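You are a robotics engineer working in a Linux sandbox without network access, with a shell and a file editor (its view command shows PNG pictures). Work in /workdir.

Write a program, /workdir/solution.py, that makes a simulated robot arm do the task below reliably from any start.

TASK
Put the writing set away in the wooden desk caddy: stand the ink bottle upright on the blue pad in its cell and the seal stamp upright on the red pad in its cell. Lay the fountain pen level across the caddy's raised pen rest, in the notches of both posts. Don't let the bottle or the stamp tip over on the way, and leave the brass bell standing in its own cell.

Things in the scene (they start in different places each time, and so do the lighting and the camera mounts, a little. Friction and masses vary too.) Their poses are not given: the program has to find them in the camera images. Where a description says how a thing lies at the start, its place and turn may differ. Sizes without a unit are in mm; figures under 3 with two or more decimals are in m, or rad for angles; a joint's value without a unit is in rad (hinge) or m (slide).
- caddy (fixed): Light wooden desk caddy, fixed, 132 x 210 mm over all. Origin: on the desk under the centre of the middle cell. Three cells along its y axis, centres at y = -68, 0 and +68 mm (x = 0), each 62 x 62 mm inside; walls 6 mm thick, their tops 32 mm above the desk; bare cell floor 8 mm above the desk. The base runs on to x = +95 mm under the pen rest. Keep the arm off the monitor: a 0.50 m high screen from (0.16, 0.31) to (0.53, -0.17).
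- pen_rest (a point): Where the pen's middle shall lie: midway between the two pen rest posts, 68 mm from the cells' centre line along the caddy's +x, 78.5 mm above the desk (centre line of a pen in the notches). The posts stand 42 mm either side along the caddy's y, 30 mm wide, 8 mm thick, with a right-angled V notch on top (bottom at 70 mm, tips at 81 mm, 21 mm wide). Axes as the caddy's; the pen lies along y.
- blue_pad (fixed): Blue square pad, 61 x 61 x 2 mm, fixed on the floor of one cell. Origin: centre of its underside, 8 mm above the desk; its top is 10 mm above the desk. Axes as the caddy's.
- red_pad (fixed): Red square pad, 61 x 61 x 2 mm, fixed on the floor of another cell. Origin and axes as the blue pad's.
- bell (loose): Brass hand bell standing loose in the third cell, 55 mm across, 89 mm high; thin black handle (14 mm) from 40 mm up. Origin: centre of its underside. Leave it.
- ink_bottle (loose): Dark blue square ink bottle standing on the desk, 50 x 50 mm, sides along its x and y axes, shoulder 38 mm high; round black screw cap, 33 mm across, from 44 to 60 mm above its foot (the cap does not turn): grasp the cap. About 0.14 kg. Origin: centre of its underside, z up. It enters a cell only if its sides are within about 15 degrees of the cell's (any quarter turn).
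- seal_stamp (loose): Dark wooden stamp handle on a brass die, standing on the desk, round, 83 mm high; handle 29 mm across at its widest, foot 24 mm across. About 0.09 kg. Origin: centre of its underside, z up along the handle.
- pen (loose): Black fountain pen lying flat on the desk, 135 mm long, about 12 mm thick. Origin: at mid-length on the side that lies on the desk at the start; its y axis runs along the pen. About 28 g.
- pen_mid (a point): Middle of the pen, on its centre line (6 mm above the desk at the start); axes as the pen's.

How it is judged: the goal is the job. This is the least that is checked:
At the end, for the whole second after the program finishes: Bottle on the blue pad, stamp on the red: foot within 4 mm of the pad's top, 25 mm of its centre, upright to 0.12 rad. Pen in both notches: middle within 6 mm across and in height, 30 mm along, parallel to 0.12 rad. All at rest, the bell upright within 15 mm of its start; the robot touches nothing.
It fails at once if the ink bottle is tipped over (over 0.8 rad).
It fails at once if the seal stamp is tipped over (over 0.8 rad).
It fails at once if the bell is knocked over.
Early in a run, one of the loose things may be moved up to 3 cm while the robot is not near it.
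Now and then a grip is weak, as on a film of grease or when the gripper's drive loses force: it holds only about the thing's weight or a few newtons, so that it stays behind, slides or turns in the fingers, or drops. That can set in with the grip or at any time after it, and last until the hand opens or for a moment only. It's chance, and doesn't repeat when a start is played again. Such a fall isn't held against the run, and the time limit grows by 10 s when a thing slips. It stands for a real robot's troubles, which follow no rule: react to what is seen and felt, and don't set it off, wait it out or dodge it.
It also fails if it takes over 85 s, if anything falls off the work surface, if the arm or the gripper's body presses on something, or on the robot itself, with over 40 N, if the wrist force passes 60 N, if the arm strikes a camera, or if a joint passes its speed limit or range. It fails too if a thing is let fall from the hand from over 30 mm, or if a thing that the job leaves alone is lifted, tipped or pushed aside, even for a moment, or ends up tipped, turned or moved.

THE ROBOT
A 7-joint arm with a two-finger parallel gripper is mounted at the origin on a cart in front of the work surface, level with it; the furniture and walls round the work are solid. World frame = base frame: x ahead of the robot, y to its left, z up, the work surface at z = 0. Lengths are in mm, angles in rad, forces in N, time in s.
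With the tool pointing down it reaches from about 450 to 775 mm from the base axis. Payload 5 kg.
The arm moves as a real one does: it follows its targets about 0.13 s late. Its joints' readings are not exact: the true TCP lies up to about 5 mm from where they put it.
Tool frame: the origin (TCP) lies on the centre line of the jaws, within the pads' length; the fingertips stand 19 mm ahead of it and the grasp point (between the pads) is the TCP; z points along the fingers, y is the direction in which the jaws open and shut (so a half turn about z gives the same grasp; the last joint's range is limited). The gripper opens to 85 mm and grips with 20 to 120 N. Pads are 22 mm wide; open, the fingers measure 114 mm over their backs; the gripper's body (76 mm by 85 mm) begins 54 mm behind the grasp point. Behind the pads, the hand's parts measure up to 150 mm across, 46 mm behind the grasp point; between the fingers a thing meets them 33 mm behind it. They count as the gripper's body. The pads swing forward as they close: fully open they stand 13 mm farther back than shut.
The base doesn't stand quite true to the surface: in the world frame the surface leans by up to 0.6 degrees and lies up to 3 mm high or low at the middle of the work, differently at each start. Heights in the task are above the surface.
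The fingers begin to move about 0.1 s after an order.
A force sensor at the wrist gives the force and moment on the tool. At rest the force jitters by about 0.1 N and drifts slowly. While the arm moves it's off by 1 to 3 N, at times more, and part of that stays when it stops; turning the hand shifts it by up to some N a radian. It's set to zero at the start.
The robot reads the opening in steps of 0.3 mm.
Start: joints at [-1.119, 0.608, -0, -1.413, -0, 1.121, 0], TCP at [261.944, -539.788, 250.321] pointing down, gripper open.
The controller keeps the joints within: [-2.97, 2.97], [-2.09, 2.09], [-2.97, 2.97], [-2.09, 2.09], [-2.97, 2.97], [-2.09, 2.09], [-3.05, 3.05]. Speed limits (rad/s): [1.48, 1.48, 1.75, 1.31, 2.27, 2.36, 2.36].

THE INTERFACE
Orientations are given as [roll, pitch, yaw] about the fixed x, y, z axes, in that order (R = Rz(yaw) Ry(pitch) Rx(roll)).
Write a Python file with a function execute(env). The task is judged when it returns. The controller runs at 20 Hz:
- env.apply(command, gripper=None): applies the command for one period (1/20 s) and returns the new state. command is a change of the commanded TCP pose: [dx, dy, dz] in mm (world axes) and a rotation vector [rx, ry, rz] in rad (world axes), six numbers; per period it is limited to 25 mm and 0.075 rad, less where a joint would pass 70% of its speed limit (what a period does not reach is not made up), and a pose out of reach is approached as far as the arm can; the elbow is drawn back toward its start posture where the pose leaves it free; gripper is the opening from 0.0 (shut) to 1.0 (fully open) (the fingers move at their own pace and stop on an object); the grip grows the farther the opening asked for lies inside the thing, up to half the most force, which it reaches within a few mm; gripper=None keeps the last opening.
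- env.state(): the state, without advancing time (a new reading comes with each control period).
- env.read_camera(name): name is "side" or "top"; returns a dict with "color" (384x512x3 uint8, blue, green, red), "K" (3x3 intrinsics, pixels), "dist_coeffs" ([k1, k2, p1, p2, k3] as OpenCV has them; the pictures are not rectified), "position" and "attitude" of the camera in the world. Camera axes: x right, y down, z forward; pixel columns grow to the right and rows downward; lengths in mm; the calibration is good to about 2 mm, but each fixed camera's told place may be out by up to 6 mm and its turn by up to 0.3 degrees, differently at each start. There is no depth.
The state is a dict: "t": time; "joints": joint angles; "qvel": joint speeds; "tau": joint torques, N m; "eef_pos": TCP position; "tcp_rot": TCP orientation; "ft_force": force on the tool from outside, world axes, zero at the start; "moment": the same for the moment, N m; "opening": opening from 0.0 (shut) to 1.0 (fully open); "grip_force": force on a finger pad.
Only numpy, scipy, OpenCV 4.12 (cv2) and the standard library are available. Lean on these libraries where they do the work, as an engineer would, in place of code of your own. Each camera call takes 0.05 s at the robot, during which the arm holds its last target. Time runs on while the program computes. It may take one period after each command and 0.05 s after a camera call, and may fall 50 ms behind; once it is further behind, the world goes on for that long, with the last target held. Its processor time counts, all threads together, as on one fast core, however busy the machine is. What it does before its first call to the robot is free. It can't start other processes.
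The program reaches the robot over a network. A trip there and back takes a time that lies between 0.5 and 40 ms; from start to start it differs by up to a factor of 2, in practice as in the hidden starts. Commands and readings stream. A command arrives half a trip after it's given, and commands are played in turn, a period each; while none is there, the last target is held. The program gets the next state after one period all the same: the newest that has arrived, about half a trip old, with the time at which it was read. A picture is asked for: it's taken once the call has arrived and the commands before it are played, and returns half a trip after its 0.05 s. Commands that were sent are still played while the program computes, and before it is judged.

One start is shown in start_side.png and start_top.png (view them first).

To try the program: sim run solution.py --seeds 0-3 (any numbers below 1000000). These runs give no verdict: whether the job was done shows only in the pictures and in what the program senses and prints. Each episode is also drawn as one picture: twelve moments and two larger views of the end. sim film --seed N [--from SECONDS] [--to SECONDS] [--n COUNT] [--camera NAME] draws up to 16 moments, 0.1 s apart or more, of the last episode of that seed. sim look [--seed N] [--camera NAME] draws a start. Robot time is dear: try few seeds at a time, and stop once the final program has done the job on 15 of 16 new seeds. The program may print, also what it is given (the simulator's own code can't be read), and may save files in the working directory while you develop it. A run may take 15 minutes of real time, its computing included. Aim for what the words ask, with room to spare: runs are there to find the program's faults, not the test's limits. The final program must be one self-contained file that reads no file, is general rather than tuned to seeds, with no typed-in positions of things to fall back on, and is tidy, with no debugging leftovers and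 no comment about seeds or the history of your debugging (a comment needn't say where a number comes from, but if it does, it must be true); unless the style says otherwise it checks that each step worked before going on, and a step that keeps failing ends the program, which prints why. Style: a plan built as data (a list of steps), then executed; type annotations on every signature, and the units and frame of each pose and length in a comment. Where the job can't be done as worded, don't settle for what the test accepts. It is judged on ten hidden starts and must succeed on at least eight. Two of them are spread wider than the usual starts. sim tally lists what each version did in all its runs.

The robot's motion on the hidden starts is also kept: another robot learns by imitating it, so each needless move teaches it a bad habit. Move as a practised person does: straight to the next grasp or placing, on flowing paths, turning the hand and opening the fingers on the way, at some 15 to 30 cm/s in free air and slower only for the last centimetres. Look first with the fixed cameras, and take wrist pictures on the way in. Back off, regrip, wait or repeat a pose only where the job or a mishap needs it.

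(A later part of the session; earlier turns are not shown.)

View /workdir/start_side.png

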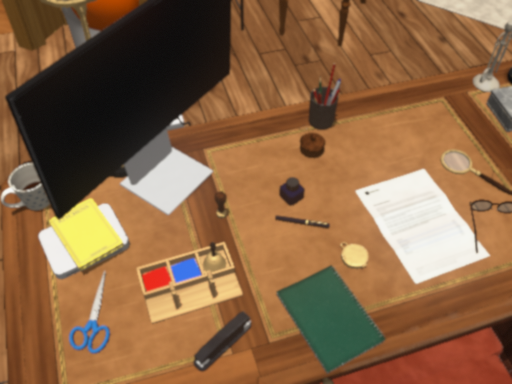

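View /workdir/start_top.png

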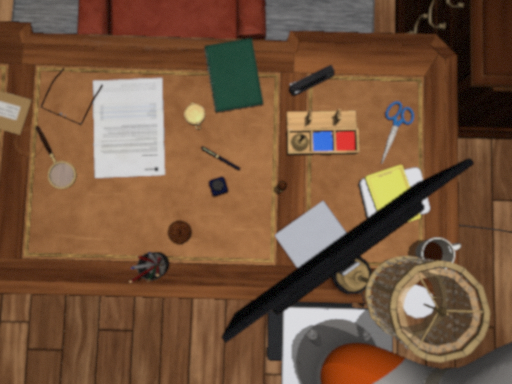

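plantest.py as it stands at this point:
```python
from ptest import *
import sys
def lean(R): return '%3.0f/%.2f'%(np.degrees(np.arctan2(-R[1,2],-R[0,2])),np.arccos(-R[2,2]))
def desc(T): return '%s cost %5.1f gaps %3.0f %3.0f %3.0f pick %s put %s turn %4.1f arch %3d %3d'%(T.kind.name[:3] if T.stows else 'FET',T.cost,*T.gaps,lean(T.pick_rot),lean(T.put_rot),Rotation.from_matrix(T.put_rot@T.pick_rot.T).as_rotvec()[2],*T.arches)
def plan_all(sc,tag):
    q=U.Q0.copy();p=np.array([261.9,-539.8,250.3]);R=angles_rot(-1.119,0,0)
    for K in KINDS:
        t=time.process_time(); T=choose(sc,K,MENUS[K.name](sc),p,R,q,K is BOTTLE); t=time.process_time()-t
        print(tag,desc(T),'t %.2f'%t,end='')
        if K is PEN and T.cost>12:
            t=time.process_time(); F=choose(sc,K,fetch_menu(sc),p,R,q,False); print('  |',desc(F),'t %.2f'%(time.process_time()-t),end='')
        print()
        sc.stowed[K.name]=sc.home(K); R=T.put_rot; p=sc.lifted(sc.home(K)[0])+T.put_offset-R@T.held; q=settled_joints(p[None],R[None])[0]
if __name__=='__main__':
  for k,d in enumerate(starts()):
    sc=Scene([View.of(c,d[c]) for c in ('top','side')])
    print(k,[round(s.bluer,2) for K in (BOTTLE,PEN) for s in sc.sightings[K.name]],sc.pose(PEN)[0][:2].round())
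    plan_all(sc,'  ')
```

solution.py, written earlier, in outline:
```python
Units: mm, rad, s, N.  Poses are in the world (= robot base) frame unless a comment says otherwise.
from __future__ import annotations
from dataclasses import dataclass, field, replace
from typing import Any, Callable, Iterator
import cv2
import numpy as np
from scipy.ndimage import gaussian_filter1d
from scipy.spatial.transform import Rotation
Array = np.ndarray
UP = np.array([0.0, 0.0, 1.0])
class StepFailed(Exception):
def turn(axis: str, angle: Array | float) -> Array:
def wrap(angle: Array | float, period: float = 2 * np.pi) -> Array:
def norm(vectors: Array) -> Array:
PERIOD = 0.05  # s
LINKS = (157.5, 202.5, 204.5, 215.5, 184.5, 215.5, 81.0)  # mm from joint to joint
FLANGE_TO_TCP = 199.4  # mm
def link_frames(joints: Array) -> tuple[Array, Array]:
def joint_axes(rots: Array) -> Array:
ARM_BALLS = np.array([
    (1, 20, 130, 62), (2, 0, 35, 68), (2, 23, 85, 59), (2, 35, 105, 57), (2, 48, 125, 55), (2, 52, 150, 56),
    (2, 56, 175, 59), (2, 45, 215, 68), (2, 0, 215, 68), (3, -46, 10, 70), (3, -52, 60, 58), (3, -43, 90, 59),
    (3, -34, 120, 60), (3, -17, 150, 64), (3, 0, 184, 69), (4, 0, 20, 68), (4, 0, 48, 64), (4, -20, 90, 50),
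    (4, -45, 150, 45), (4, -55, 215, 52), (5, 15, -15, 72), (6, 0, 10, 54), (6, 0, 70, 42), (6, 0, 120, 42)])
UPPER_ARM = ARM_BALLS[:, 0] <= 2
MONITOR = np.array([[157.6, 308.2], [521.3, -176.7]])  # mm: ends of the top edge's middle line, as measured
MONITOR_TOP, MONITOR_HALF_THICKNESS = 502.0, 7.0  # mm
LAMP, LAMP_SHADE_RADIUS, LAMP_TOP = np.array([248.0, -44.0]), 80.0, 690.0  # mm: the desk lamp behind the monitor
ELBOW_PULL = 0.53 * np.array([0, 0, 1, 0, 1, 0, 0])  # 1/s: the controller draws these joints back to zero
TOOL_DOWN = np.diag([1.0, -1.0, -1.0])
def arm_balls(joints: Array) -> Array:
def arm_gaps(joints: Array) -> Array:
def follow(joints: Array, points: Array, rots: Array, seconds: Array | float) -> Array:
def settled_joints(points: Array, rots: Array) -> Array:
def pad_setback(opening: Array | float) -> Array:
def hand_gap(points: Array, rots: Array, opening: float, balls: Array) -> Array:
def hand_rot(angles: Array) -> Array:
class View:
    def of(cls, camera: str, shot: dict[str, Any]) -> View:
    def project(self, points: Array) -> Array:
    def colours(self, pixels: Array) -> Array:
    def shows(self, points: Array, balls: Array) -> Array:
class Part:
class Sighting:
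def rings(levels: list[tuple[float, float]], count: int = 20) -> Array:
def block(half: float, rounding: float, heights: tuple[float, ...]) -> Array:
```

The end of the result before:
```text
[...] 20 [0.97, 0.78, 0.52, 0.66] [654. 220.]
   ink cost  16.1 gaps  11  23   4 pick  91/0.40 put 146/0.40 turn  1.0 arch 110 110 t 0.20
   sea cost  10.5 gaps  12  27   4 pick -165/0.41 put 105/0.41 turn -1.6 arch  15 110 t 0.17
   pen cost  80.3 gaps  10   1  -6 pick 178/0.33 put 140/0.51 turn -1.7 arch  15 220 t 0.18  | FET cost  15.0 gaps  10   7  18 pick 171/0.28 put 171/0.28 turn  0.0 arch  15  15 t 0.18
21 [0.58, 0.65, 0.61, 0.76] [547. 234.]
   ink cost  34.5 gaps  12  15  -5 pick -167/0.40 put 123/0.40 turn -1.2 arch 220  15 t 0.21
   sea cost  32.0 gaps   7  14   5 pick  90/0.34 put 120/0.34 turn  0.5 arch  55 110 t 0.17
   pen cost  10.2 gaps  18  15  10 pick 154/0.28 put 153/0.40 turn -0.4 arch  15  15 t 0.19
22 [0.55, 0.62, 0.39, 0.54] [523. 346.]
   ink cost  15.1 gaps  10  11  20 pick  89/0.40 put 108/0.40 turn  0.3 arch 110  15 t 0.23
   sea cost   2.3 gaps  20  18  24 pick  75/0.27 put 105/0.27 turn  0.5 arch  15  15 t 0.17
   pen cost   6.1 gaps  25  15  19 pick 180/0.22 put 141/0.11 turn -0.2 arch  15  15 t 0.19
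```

```bash
cd /workdir; cat > dbg.py <<'E'
from plantest import *
import solution as S
np.set_printoptions(precision=2,suppress=True,linewidth=200)
def trace(sc,T,p,R,q,look):
    K=T.kind; pick=sc.lifted(sc.pose(K)[0])+T.pick_offset-T.pick_rot@T.held; put=sc.lifted(sc.home(K)[0])+T.put_offset-T.put_rot@T.held
    for r,op in ((reach_routes(sc,p[None],R[None],pick[None],T.pick_rot[None],T.opening,np.array([T.arches[0]]),look),T.opening),(carry_routes(sc,K,pick[None],T.pick_rot[None],put[None],T.put_rot[None],T.held[None],np.array([T.arches[1]])),45)):
        tr=try_out(r,q[None],sc.monitor_shift(),sc.balls(K),op); print(' route spin',r.spin[0],'cost',tr.cost,'secs',tr.seconds[0])
        qq=q[None]
        for l in range(r.nodes.shape[1]-1):
            n=max(1,int(tr.seconds[0,l]/.05))
            for i in range(1,n+1):
                s=i/n;P=r.nodes[:,l]*(1-s)+s*r.nodes[:,l+1];Rr=r.rots(r.progress[:,l]*(1-s)+s*r.progress[:,l+1]);qq=follow(follow(qq,P,Rr,tr.seconds[0,l]/n),P,Rr,0.)
                if i==n or i==n//2 and n>8: print('    ',P[0].round(),lean(Rr[0]),qq[0],arm_gaps(qq,sc.monitor_shift())[0].round(),hand_gap(P,Rr,op,sc.balls(K)).round())
        q=tr.joints[0]
    return put,T.put_rot,q
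D=starts()
for a in sys.argv[1:]:
    k,name=a.split(':');sc=Scene([View.of(c,D[int(k)][c]) for c in ('top','side')])
    q=U.Q0.copy();p=np.array([261.9,-539.8,250.3]);R=angles_rot(-1.119,0,0)
    for K in KINDS:
        T=choose(sc,K,fetch_menu(sc) if name=='FET' and K is PEN else MENUS[K.name](sc),p,R,q,K is BOTTLE)
        if K.name[:3]==name or name=='FET' and K is PEN: print(a,desc(T)); trace(sc,T,p,R,q,K is BOTTLE); break
        sc.stowed[K.name]=sc.home(K); R=T.put_rot; p=sc.lifted(sc.home(K)[0])+T.put_offset-R@T.held; q=settled_joints(p[None],R[None])[0]
E
OMP_NUM_THREADS=1 python3 dbg.py 0:ink 7:ink 3:pen 4:sea 7:pen
```

```text
0:ink ink cost  39.0 gaps  26  22  -1 pick  74/0.54 put 121/0.54 turn  0.8 arch 110 110
 route spin [-0.55 -0.05 -0.71] cost [11.97] secs [0.95 0.82 0.76 0.76 0.68 0.13 0.6  0.7  0.68 0.23]
     [ 262. -485.  359.]  93/0.05 [-1.06  0.38 -0.01 -1.47 -0.02  1.25  0.12] [229. 330.   4.] [582.]
     [ 262. -425.  480.]  91/0.10 [-0.99  0.18 -0.   -1.42 -0.05  1.45  0.26] [224. 310.  33.] [622.]
     [ 298. -350.  552.]  90/0.14 [-0.86  0.08  0.06 -1.36 -0.1   1.6   0.49] [222. 256.  38.] [625.]
     [ 335. -275.  625.]  88/0.18 [-0.72  0.06  0.15 -1.21 -0.17  1.78  0.73] [221. 236.  32.] [647.]
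     [ 372. -189.  641.]  87/0.22 [-0.56  0.05  0.25 -1.18 -0.23  1.85  1.02] [221. 200.  18.] [630.]
     [415. -90. 660.]  85/0.26 [-0.33  0.13  0.34 -1.05 -0.33  1.97  1.34] [216. 193.  12.] [601.]
     [422.   3. 639.]  84/0.29 [-0.12  0.16  0.39 -1.09 -0.37  1.99  1.64] [214. 174.   3.] [559.]
     [430. 110. 615.]  82/0.33 [ 0.14  0.26  0.41 -1.04 -0.41  2.05  1.95] [198. 175. -20.] [528.]
     [444. 165. 553.]  81/0.37 [ 0.27  0.34  0.37 -1.1  -0.41  1.96  2.14] [176. 158. -36.] [470.]
     [460. 230. 480.]  80/0.40 [ 0.42  0.48  0.32 -1.11 -0.41  1.89  2.31] [142. 167. -40.] [409.]
     [449. 227. 512.]  79/0.41 [ 0.45  0.45  0.3  -1.06 -0.41  1.96  2.31] [146. 174. -34.] [440.]
     [437. 224. 433.]  78/0.44 [ 0.47  0.45  0.25 -1.27 -0.38  1.79  2.41] [147. 147. -30.] [369.]
     [426. 221. 355.]  77/0.47 [ 0.51  0.48  0.21 -1.42 -0.37  1.64  2.51] [139. 109. -25.] [301.]
     [420. 219. 268.]  76/0.50 [ 0.55  0.58  0.16 -1.52 -0.37  1.48  2.61] [116.  68. -12.] [233.]
     [414. 218. 167.]  74/0.54 [ 0.6   0.73  0.1  -1.58 -0.38  1.32  2.72] [76. 37. 23.] [153.]
     [414. 218. 123.]  74/0.54 [ 0.62  0.8   0.07 -1.58 -0.37  1.24  2.73] [55. 30. 35.] [123.]
     [414. 218.  71.]  74/0.54 [ 0.64  0.89  0.03 -1.57 -0.36  1.16  2.75] [26. 23. 39.] [89.]
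     [414. 218.  66.]  74/0.54 [ 0.65  0.9   0.02 -1.57 -0.35  1.15  2.74] [23. 23. 41.] [84.]
 route spin [-0.   -0.    0.82] cost [19.96] secs [0.09 0.57 0.57 0.42 0.54 0.9 ]
     [414. 218.  79.]  74/0.54 [ 0.69  0.88 -0.04 -1.58 -0.3   1.15  2.7 ] [30. 26. 49.] [96.]
     [439. 196. 140.]  79/0.54 [ 0.67  0.77 -0.06 -1.59 -0.35  1.21  2.57] [62. 32. 43.] [151.]
     [469. 170. 213.]  86/0.54 [ 0.63  0.65 -0.07 -1.57 -0.4   1.29  2.39] [95. 46. 12.] [182.]
     [519. 127. 236.]  97/0.54 [ 0.55  0.61 -0.09 -1.56 -0.48  1.22  2.16] [104.  51. -12.] [152.]
     [579.  75. 262.] 109/0.54 [ 0.44  0.58 -0.09 -1.54 -0.55  1.1   1.87] [114.  57. -42.] [148.]
     [634.  28. 176.] 121/0.54 [ 0.35  0.72 -0.12 -1.56 -0.62  0.8   1.71] [ 73.  21. -48.] [78.]
     [634.  28. 139.] 121/0.54 [ 0.37  0.78 -0.16 -1.57 -0.62  0.74  1.75] [ 51.  13. -30.] [53.]
     [634.  28. 101.] 121/0.54 [ 0.4   0.85 -0.2  -1.57 -0.62  0.67  1.78] [ 27.   8. -11.] [25.]
     [634.  28.  88.] 121/0.54 [ 0.43  0.88 -0.24 -1.57 -0.59  0.64  1.77] [16.  7. -0.] [17.]
     [634.  28.  74.] 121/0.54 [ 0.45  0.91 -0.27 -1.57 -0.56  0.62  1.77] [5. 7. 3.] [6.]
7:ink ink cost  79.4 gaps  15  11  17 pick  32/0.33 put 150/0.33 turn  2.0 arch 110  15
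 route spin [0.1  0.36 1.66] cost [73.67] secs [0.95 0.82 0.76 0.76 0.68 0.16 0.72 0.71 0.69 0.23]
     [ 262. -485.  359.] -12/0.03 [-1.08  0.42  0.03 -1.42 -0.03  1.33 -0.07] [227. 332.   1.] [638.]
     [ 262. -425.  480.]  -8/0.06 [-1.03  0.27  0.06 -1.32 -0.06  1.6  -0.15] [222. 308.  14.] [666.]
     [ 298. -350.  552.]  -4/0.09 [-0.92  0.2   0.11 -1.22 -0.09  1.79 -0.11] [218. 255.  29.] [648.]
     [ 335. -275.  625.]  -1/0.12 [-0.77  0.2   0.17 -1.04 -0.11  2.   -0.06] [215. 237.  32.] [646.]
     [ 372. -189.  641.]   3/0.14 [-0.6   0.2   0.24 -1.   -0.12  2.08  0.06] [211. 202.  17.] [610.]
     [415. -90. 660.]   6/0.17 [-0.37  0.27  0.3  -0.87 -0.13  2.18  0.2 ] [204. 196.  -2.] [587.]
     [422.   3. 639.]   9/0.19 [-0.2   0.26  0.33 -0.95 -0.1   2.14  0.32] [202. 178. -18.] [557.]
     [430. 110. 615.]  13/0.21 [ 0.02  0.31  0.36 -0.94 -0.09  2.11  0.45] [188. 180. -40.] [541.]
     [444. 165. 553.]  16/0.23 [ 0.12  0.37  0.36 -1.04 -0.09  1.98  0.46] [173. 162. -56.] [473.]
     [460. 230. 480.]  19/0.25 [ 0.24  0.47  0.35 -1.08 -0.1   1.86  0.46] [146. 174. -74.] [390.]
     [430. 240. 511.]  20/0.26 [ 0.28  0.42  0.35 -1.07 -0.08  1.92  0.45] [155. 171. -59.] [425.]
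     [401. 251. 433.]  23/0.28 [ 0.31  0.39  0.33 -1.32 -0.06  1.73  0.39] [163. 136. -47.] [352.]
     [371. 261. 354.]  26/0.30 [ 0.35  0.39  0.32 -1.52 -0.06  1.54  0.33] [159. 119. -44.] [284.]
     [357. 266. 260.]  29/0.31 [ 0.4   0.48  0.3  -1.65 -0.08  1.34  0.26] [138.  68. -48.] [221.]
     [342. 271. 165.]  32/0.33 [ 0.45  0.62  0.27 -1.73 -0.12  1.14  0.21] [106.  27. -28.] [168.]
     [342. 271. 121.]  32/0.33 [ 0.48  0.69  0.23 -1.75 -0.12  1.05  0.2 ] [88. 15. -9.] [143.]
     [342. 271.  69.]  32/0.33 [ 0.51  0.79  0.19 -1.75 -0.13  0.95  0.2 ] [60. 11. 13.] [114.]
     [342. 271.  64.]  32/0.33 [ 0.52  0.79  0.18 -1.74 -0.12  0.94  0.19] [57. 11. 15.] [112.]
 route spin [ 0.   -0.    2.05] cost [4.19] secs [0.11 0.47 0.93 0.47 0.06 0.9 ]
     [342. 271.  79.]  32/0.33 [ 0.55  0.76  0.13 -1.75 -0.07  0.97  0.15] [65. 12. 20.] [120.]
     [373. 261.  89.]  45/0.33 [ 0.54  0.77  0.14 -1.69 -0.16  1.02 -0.03] [63. 20. 18.] [121.]
     [413. 248. 102.]  61/0.33 [ 0.52  0.77  0.14 -1.63 -0.27  1.06 -0.26] [62. 28. 15.] [99.]
     [483. 224. 114.]  91/0.33 [ 0.48  0.78  0.14 -1.58 -0.44  1.02 -0.72] [62. 33.  6.] [69.]
     [554. 200. 125.] 120/0.33 [ 0.4   0.76  0.15 -1.57 -0.57  0.89 -1.21] [ 67.  31. -17.] [76.]
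     [586. 190. 119.] 133/0.33 [ 0.35  0.78  0.16 -1.56 -0.61  0.8  -1.44] [ 63.  27. -26.] [68.]
     [625. 177. 110.] 150/0.33 [ 0.26  0.81  0.19 -1.53 -0.64  0.7  -1.76] [ 58.  18. -38.] [47.]
     [625. 177. 102.] 150/0.33 [ 0.27  0.82  0.17 -1.53 -0.64  0.68 -1.75] [ 53.  16. -33.] [44.]
     [625. 177.  88.] 150/0.33 [ 0.32  0.84  0.1  -1.53 -0.58  0.64 -1.78] [ 44.  16. -21.] [38.]
     [625. 177.  75.] 150/0.33 [ 0.36  0.86  0.05 -1.53 -0.53  0.61 -1.81] [ 34.  16. -15.] [24.]
3:pen pen cost  65.6 gaps  12   8   1 pick -149/0.37 put 154/0.40 turn -2.6 arch 220 220
 route spin [-0.39  0.1   2.12] cost [44.8] secs [0.34 0.82 0.98 1.1  0.15 0.23]
     [653.  13. 132.] 135/0.41 [ 0.37  0.79 -0.31 -1.57 -0.22  0.58  1.13] [ 43.  12. -33.] [20.]
     [641.  53. 234.] 144/0.44 [ 0.4   0.58 -0.25 -1.6  -0.29  0.69  0.91] [109.  42. -58.] [123.]
     [630.  92. 337.] 154/0.45 [ 0.39  0.42 -0.16 -1.55 -0.3   0.85  0.65] [153.  96. -57.] [231.]
     [608. 167. 337.] 172/0.45 [ 0.38  0.38 -0.02 -1.61 -0.3   0.77  0.25] [164.  96. -52.] [249.]
     [583. 250. 337.] -169/0.43 [ 0.34  0.38  0.15 -1.6  -0.24  0.76 -0.27] [164. 100. -51.] [284.]
     [571. 289. 194.] -159/0.40 [ 0.38  0.58  0.15 -1.7  -0.28  0.48 -0.43] [117.  32. -57.] [211.]
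     [560. 329.  51.] -149/0.37 [ 0.43  0.85  0.13 -1.67 -0.34  0.27 -0.6 ] [39. 10. -4.] [140.]
     [560. 329.  29.] -149/0.37 [ 0.45  0.89  0.11 -1.66 -0.33  0.23 -0.61] [26.  8. -2.] [134.]
     [560. 329.  24.] -149/0.37 [ 0.46  0.9   0.1  -1.66 -0.31  0.22 -0.62] [22.  8. -1.] [133.]
 route spin [ 0.83  0.01 -2.63] cost [5.71] secs [0.1  1.16 1.25 0.86 0.2  0.55]
     [560. 329.  39.] -149/0.37 [ 0.47  0.87  0.08 -1.67 -0.22  0.24 -0.7 ] [30. 12.  3.] [136.]
     [578. 293. 183.] -155/0.41 [ 0.46  0.6   0.02 -1.7  -0.07  0.43 -0.55] [110.  30. -39.] [204.]
     [598. 254. 341.] -162/0.45 [ 0.49  0.39 -0.09 -1.58 -0.02  0.72 -0.3 ] [159. 102. -34.] [286.]
     [634. 181. 347.] -176/0.49 [ 0.53  0.41 -0.27 -1.56 -0.01  0.71  0.28] [154. 100. -33.] [257.]
     [674. 103. 352.] 168/0.47 [ 0.52  0.49 -0.42 -1.45  0.03  0.8   0.87] [131. 102. -36.] [242.]
     [692.  67. 251.] 161/0.44 [ 0.47  0.65 -0.43 -1.48  0.09  0.66  1.14] [ 82.  54. -35.] [138.]
     [712.  27. 137.] 154/0.40 [ 0.39  0.86 -0.43 -1.43  0.18  0.57  1.42] [ 14.  21. -15.] [35.]
     [712.  27. 110.] 154/0.40 [ 0.37  0.9  -0.4  -1.43  0.17  0.52  1.43] [  3.  15. -17.] [19.]
     [712.  27. 104.] 154/0.40 [ 0.36  0.91 -0.38 -1.43  0.14  0.51  1.45] [  2.  12. -19.] [15.]
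     [712.  27.  98.] 154/0.40 [ 0.35  0.91 -0.36 -1.43  0.12  0.5   1.47] [  1.  10. -21.] [12.]
4:sea sea cost  26.3 gaps  18  31  21 pick 135/0.41 put 135/0.41 turn  0.0 arch  15  15
 route spin [-0.15 -0.05  0.99] cost [24.49] secs [0.44 0.34 0.66 0.34 0.31 0.23]
     [608.  13. 135.]  78/0.26 [ 0.23  0.83 -0.15 -1.39 -0.16  1.02  1.99] [ 40.  16. -52.] [45.]
     [579.  98. 150.]  95/0.30 [ 0.39  0.75 -0.13 -1.49 -0.25  0.98  1.97] [ 61.  33. -31.] [40.]
     [552. 176. 146.] 109/0.33 [ 0.54  0.74 -0.1  -1.55 -0.33  0.93  1.97] [66. 38.  4.] [93.]
     [521. 267. 140.] 123/0.38 [ 0.7   0.75 -0.08 -1.55 -0.41  0.91  1.95] [67. 40. 48.] [116.]
     [491. 351. 122.] 135/0.41 [ 0.85  0.81 -0.06 -1.51 -0.48  0.89  1.91] [58. 39. 74.] [106.]
     [491. 351.  79.] 135/0.41 [ 0.87  0.88 -0.1  -1.51 -0.47  0.82  1.94] [36. 33. 80.] [67.]
     [491. 351.  74.] 135/0.41 [ 0.88  0.89 -0.11 -1.51 -0.46  0.81  1.93] [32. 32. 83.] [63.]
 route spin [0. 0. 0.] cost [0.97] secs [0.09 0.23 0.45 0.23 0.17 0.43]
     [491. 351.  87.] 135/0.41 [ 0.92  0.87 -0.17 -1.51 -0.4   0.81  1.88] [39. 34. 89.] [74.]
     [521. 300. 110.] 135/0.41 [ 0.84  0.81 -0.19 -1.56 -0.4   0.79  1.78] [51. 35. 72.] [78.]
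     [582. 199. 133.] 135/0.41 [ 0.65  0.76 -0.21 -1.59 -0.39  0.73  1.58] [58. 33. 34.] [83.]
     [612. 148. 118.] 135/0.41 [ 0.55  0.79 -0.21 -1.58 -0.39  0.67  1.49] [46. 27. 16.] [30.]
     [612. 148.  95.] 135/0.41 [ 0.56  0.84 -0.22 -1.58 -0.38  0.63  1.5 ] [31. 25. 23.] [26.]
     [612. 148.  83.] 135/0.41 [ 0.57  0.86 -0.24 -1.57 -0.37  0.6   1.5 ] [23. 23. 25.] [26.]
7:pen pen cost  41.5 gaps  37  -2   1 pick -176/0.21 put 164/0.50 turn -2.2 arch 220 220
 route spin [ 0.55 -0.15 -1.5 ] cost [3.5] secs [0.35 0.8  0.73 1.08 0.16 0.23]
     [631. 107. 131.] 135/0.34 [ 0.46  0.78 -0.25 -1.53 -0.2   0.69 -1.91] [46. 30. -7.] [20.]
     [620. 136. 227.] 135/0.31 [ 0.51  0.65 -0.27 -1.47 -0.14  0.9  -1.78] [ 87.  62. -20.] [116.]
     [608. 168. 336.] 136/0.27 [ 0.56  0.55 -0.28 -1.33 -0.1   1.16 -1.6 ] [118. 111. -19.] [231.]
     [585. 230. 336.] 146/0.21 [ 0.65  0.55 -0.3  -1.32 -0.03  1.18 -1.16] [118. 115.   0.] [247.]
     [563. 291. 336.] 165/0.19 [ 0.74  0.55 -0.32 -1.32  0.04  1.16 -0.72] [120. 116.  20.] [264.]
     [552. 320. 201.] 175/0.19 [ 0.76  0.68 -0.28 -1.48  0.08  0.85 -0.49] [84. 65. 45.] [166.]
     [540. 352.  52.] -176/0.21 [ 0.79  0.91 -0.24 -1.52  0.14  0.56 -0.25] [14. 36. 65.] [109.]
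     [540. 352.  29.] -176/0.21 [ 0.78  0.95 -0.23 -1.51  0.14  0.52 -0.24] [ 1. 34. 64.] [98.]
     [540. 352.  24.] -176/0.21 [ 0.77  0.96 -0.22 -1.51  0.12  0.51 -0.23] [-2. 33. 63.] [95.]
 route spin [ 0.72 -0.28 -2.21] cost [11.76] secs [0.45 1.   1.06 0.83 0.21 0.55]
     [540. 352.  52.] -176/0.21 [ 0.75  0.9  -0.18 -1.52  0.05  0.55 -0.19] [17. 35. 57.] [104.]
     [540. 352.  87.] -176/0.21 [ 0.75  0.84 -0.18 -1.52  0.03  0.61 -0.18] [37. 41. 55.] [122.]
     [558. 325. 218.] -171/0.26 [ 0.74  0.63 -0.25 -1.52  0.06  0.77  0.01] [99. 64. 31.] [174.]
     [577. 297. 350.] -170/0.31 [ 0.73  0.48 -0.3  -1.41  0.05  0.98  0.23] [137. 117.  13.] [271.]
     [612. 244. 350.] -175/0.39 [ 0.71  0.46 -0.39 -1.47  0.07  0.86  0.69] [139. 111.   9.] [252.]
     [651. 186. 350.] 175/0.47 [ 0.71  0.5  -0.5  -1.47  0.08  0.79  1.22] [130. 105.   6.] [238.]
     [670. 158. 242.] 170/0.49 [ 0.67  0.65 -0.51 -1.56  0.13  0.56  1.48] [83. 54. 15.] [129.]
     [688. 130. 135.] 164/0.50 [ 0.63  0.84 -0.5  -1.56  0.2   0.39  1.74] [18. 30. 34.] [30.]
     [688. 130. 106.] 164/0.50 [ 0.61  0.89 -0.47 -1.56  0.19  0.34  1.76] [ 4. 26. 31.] [12.]
     [688. 130. 100.] 164/0.50 [ 0.6   0.89 -0.46 -1.56  0.16  0.33  1.78] [ 2. 25. 29.] [8.]
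     [688. 130.  94.] 164/0.50 [ 0.59  0.9  -0.44 -1.56  0.14  0.32  1.8 ] [ 0. 24. 28.] [2.]
```

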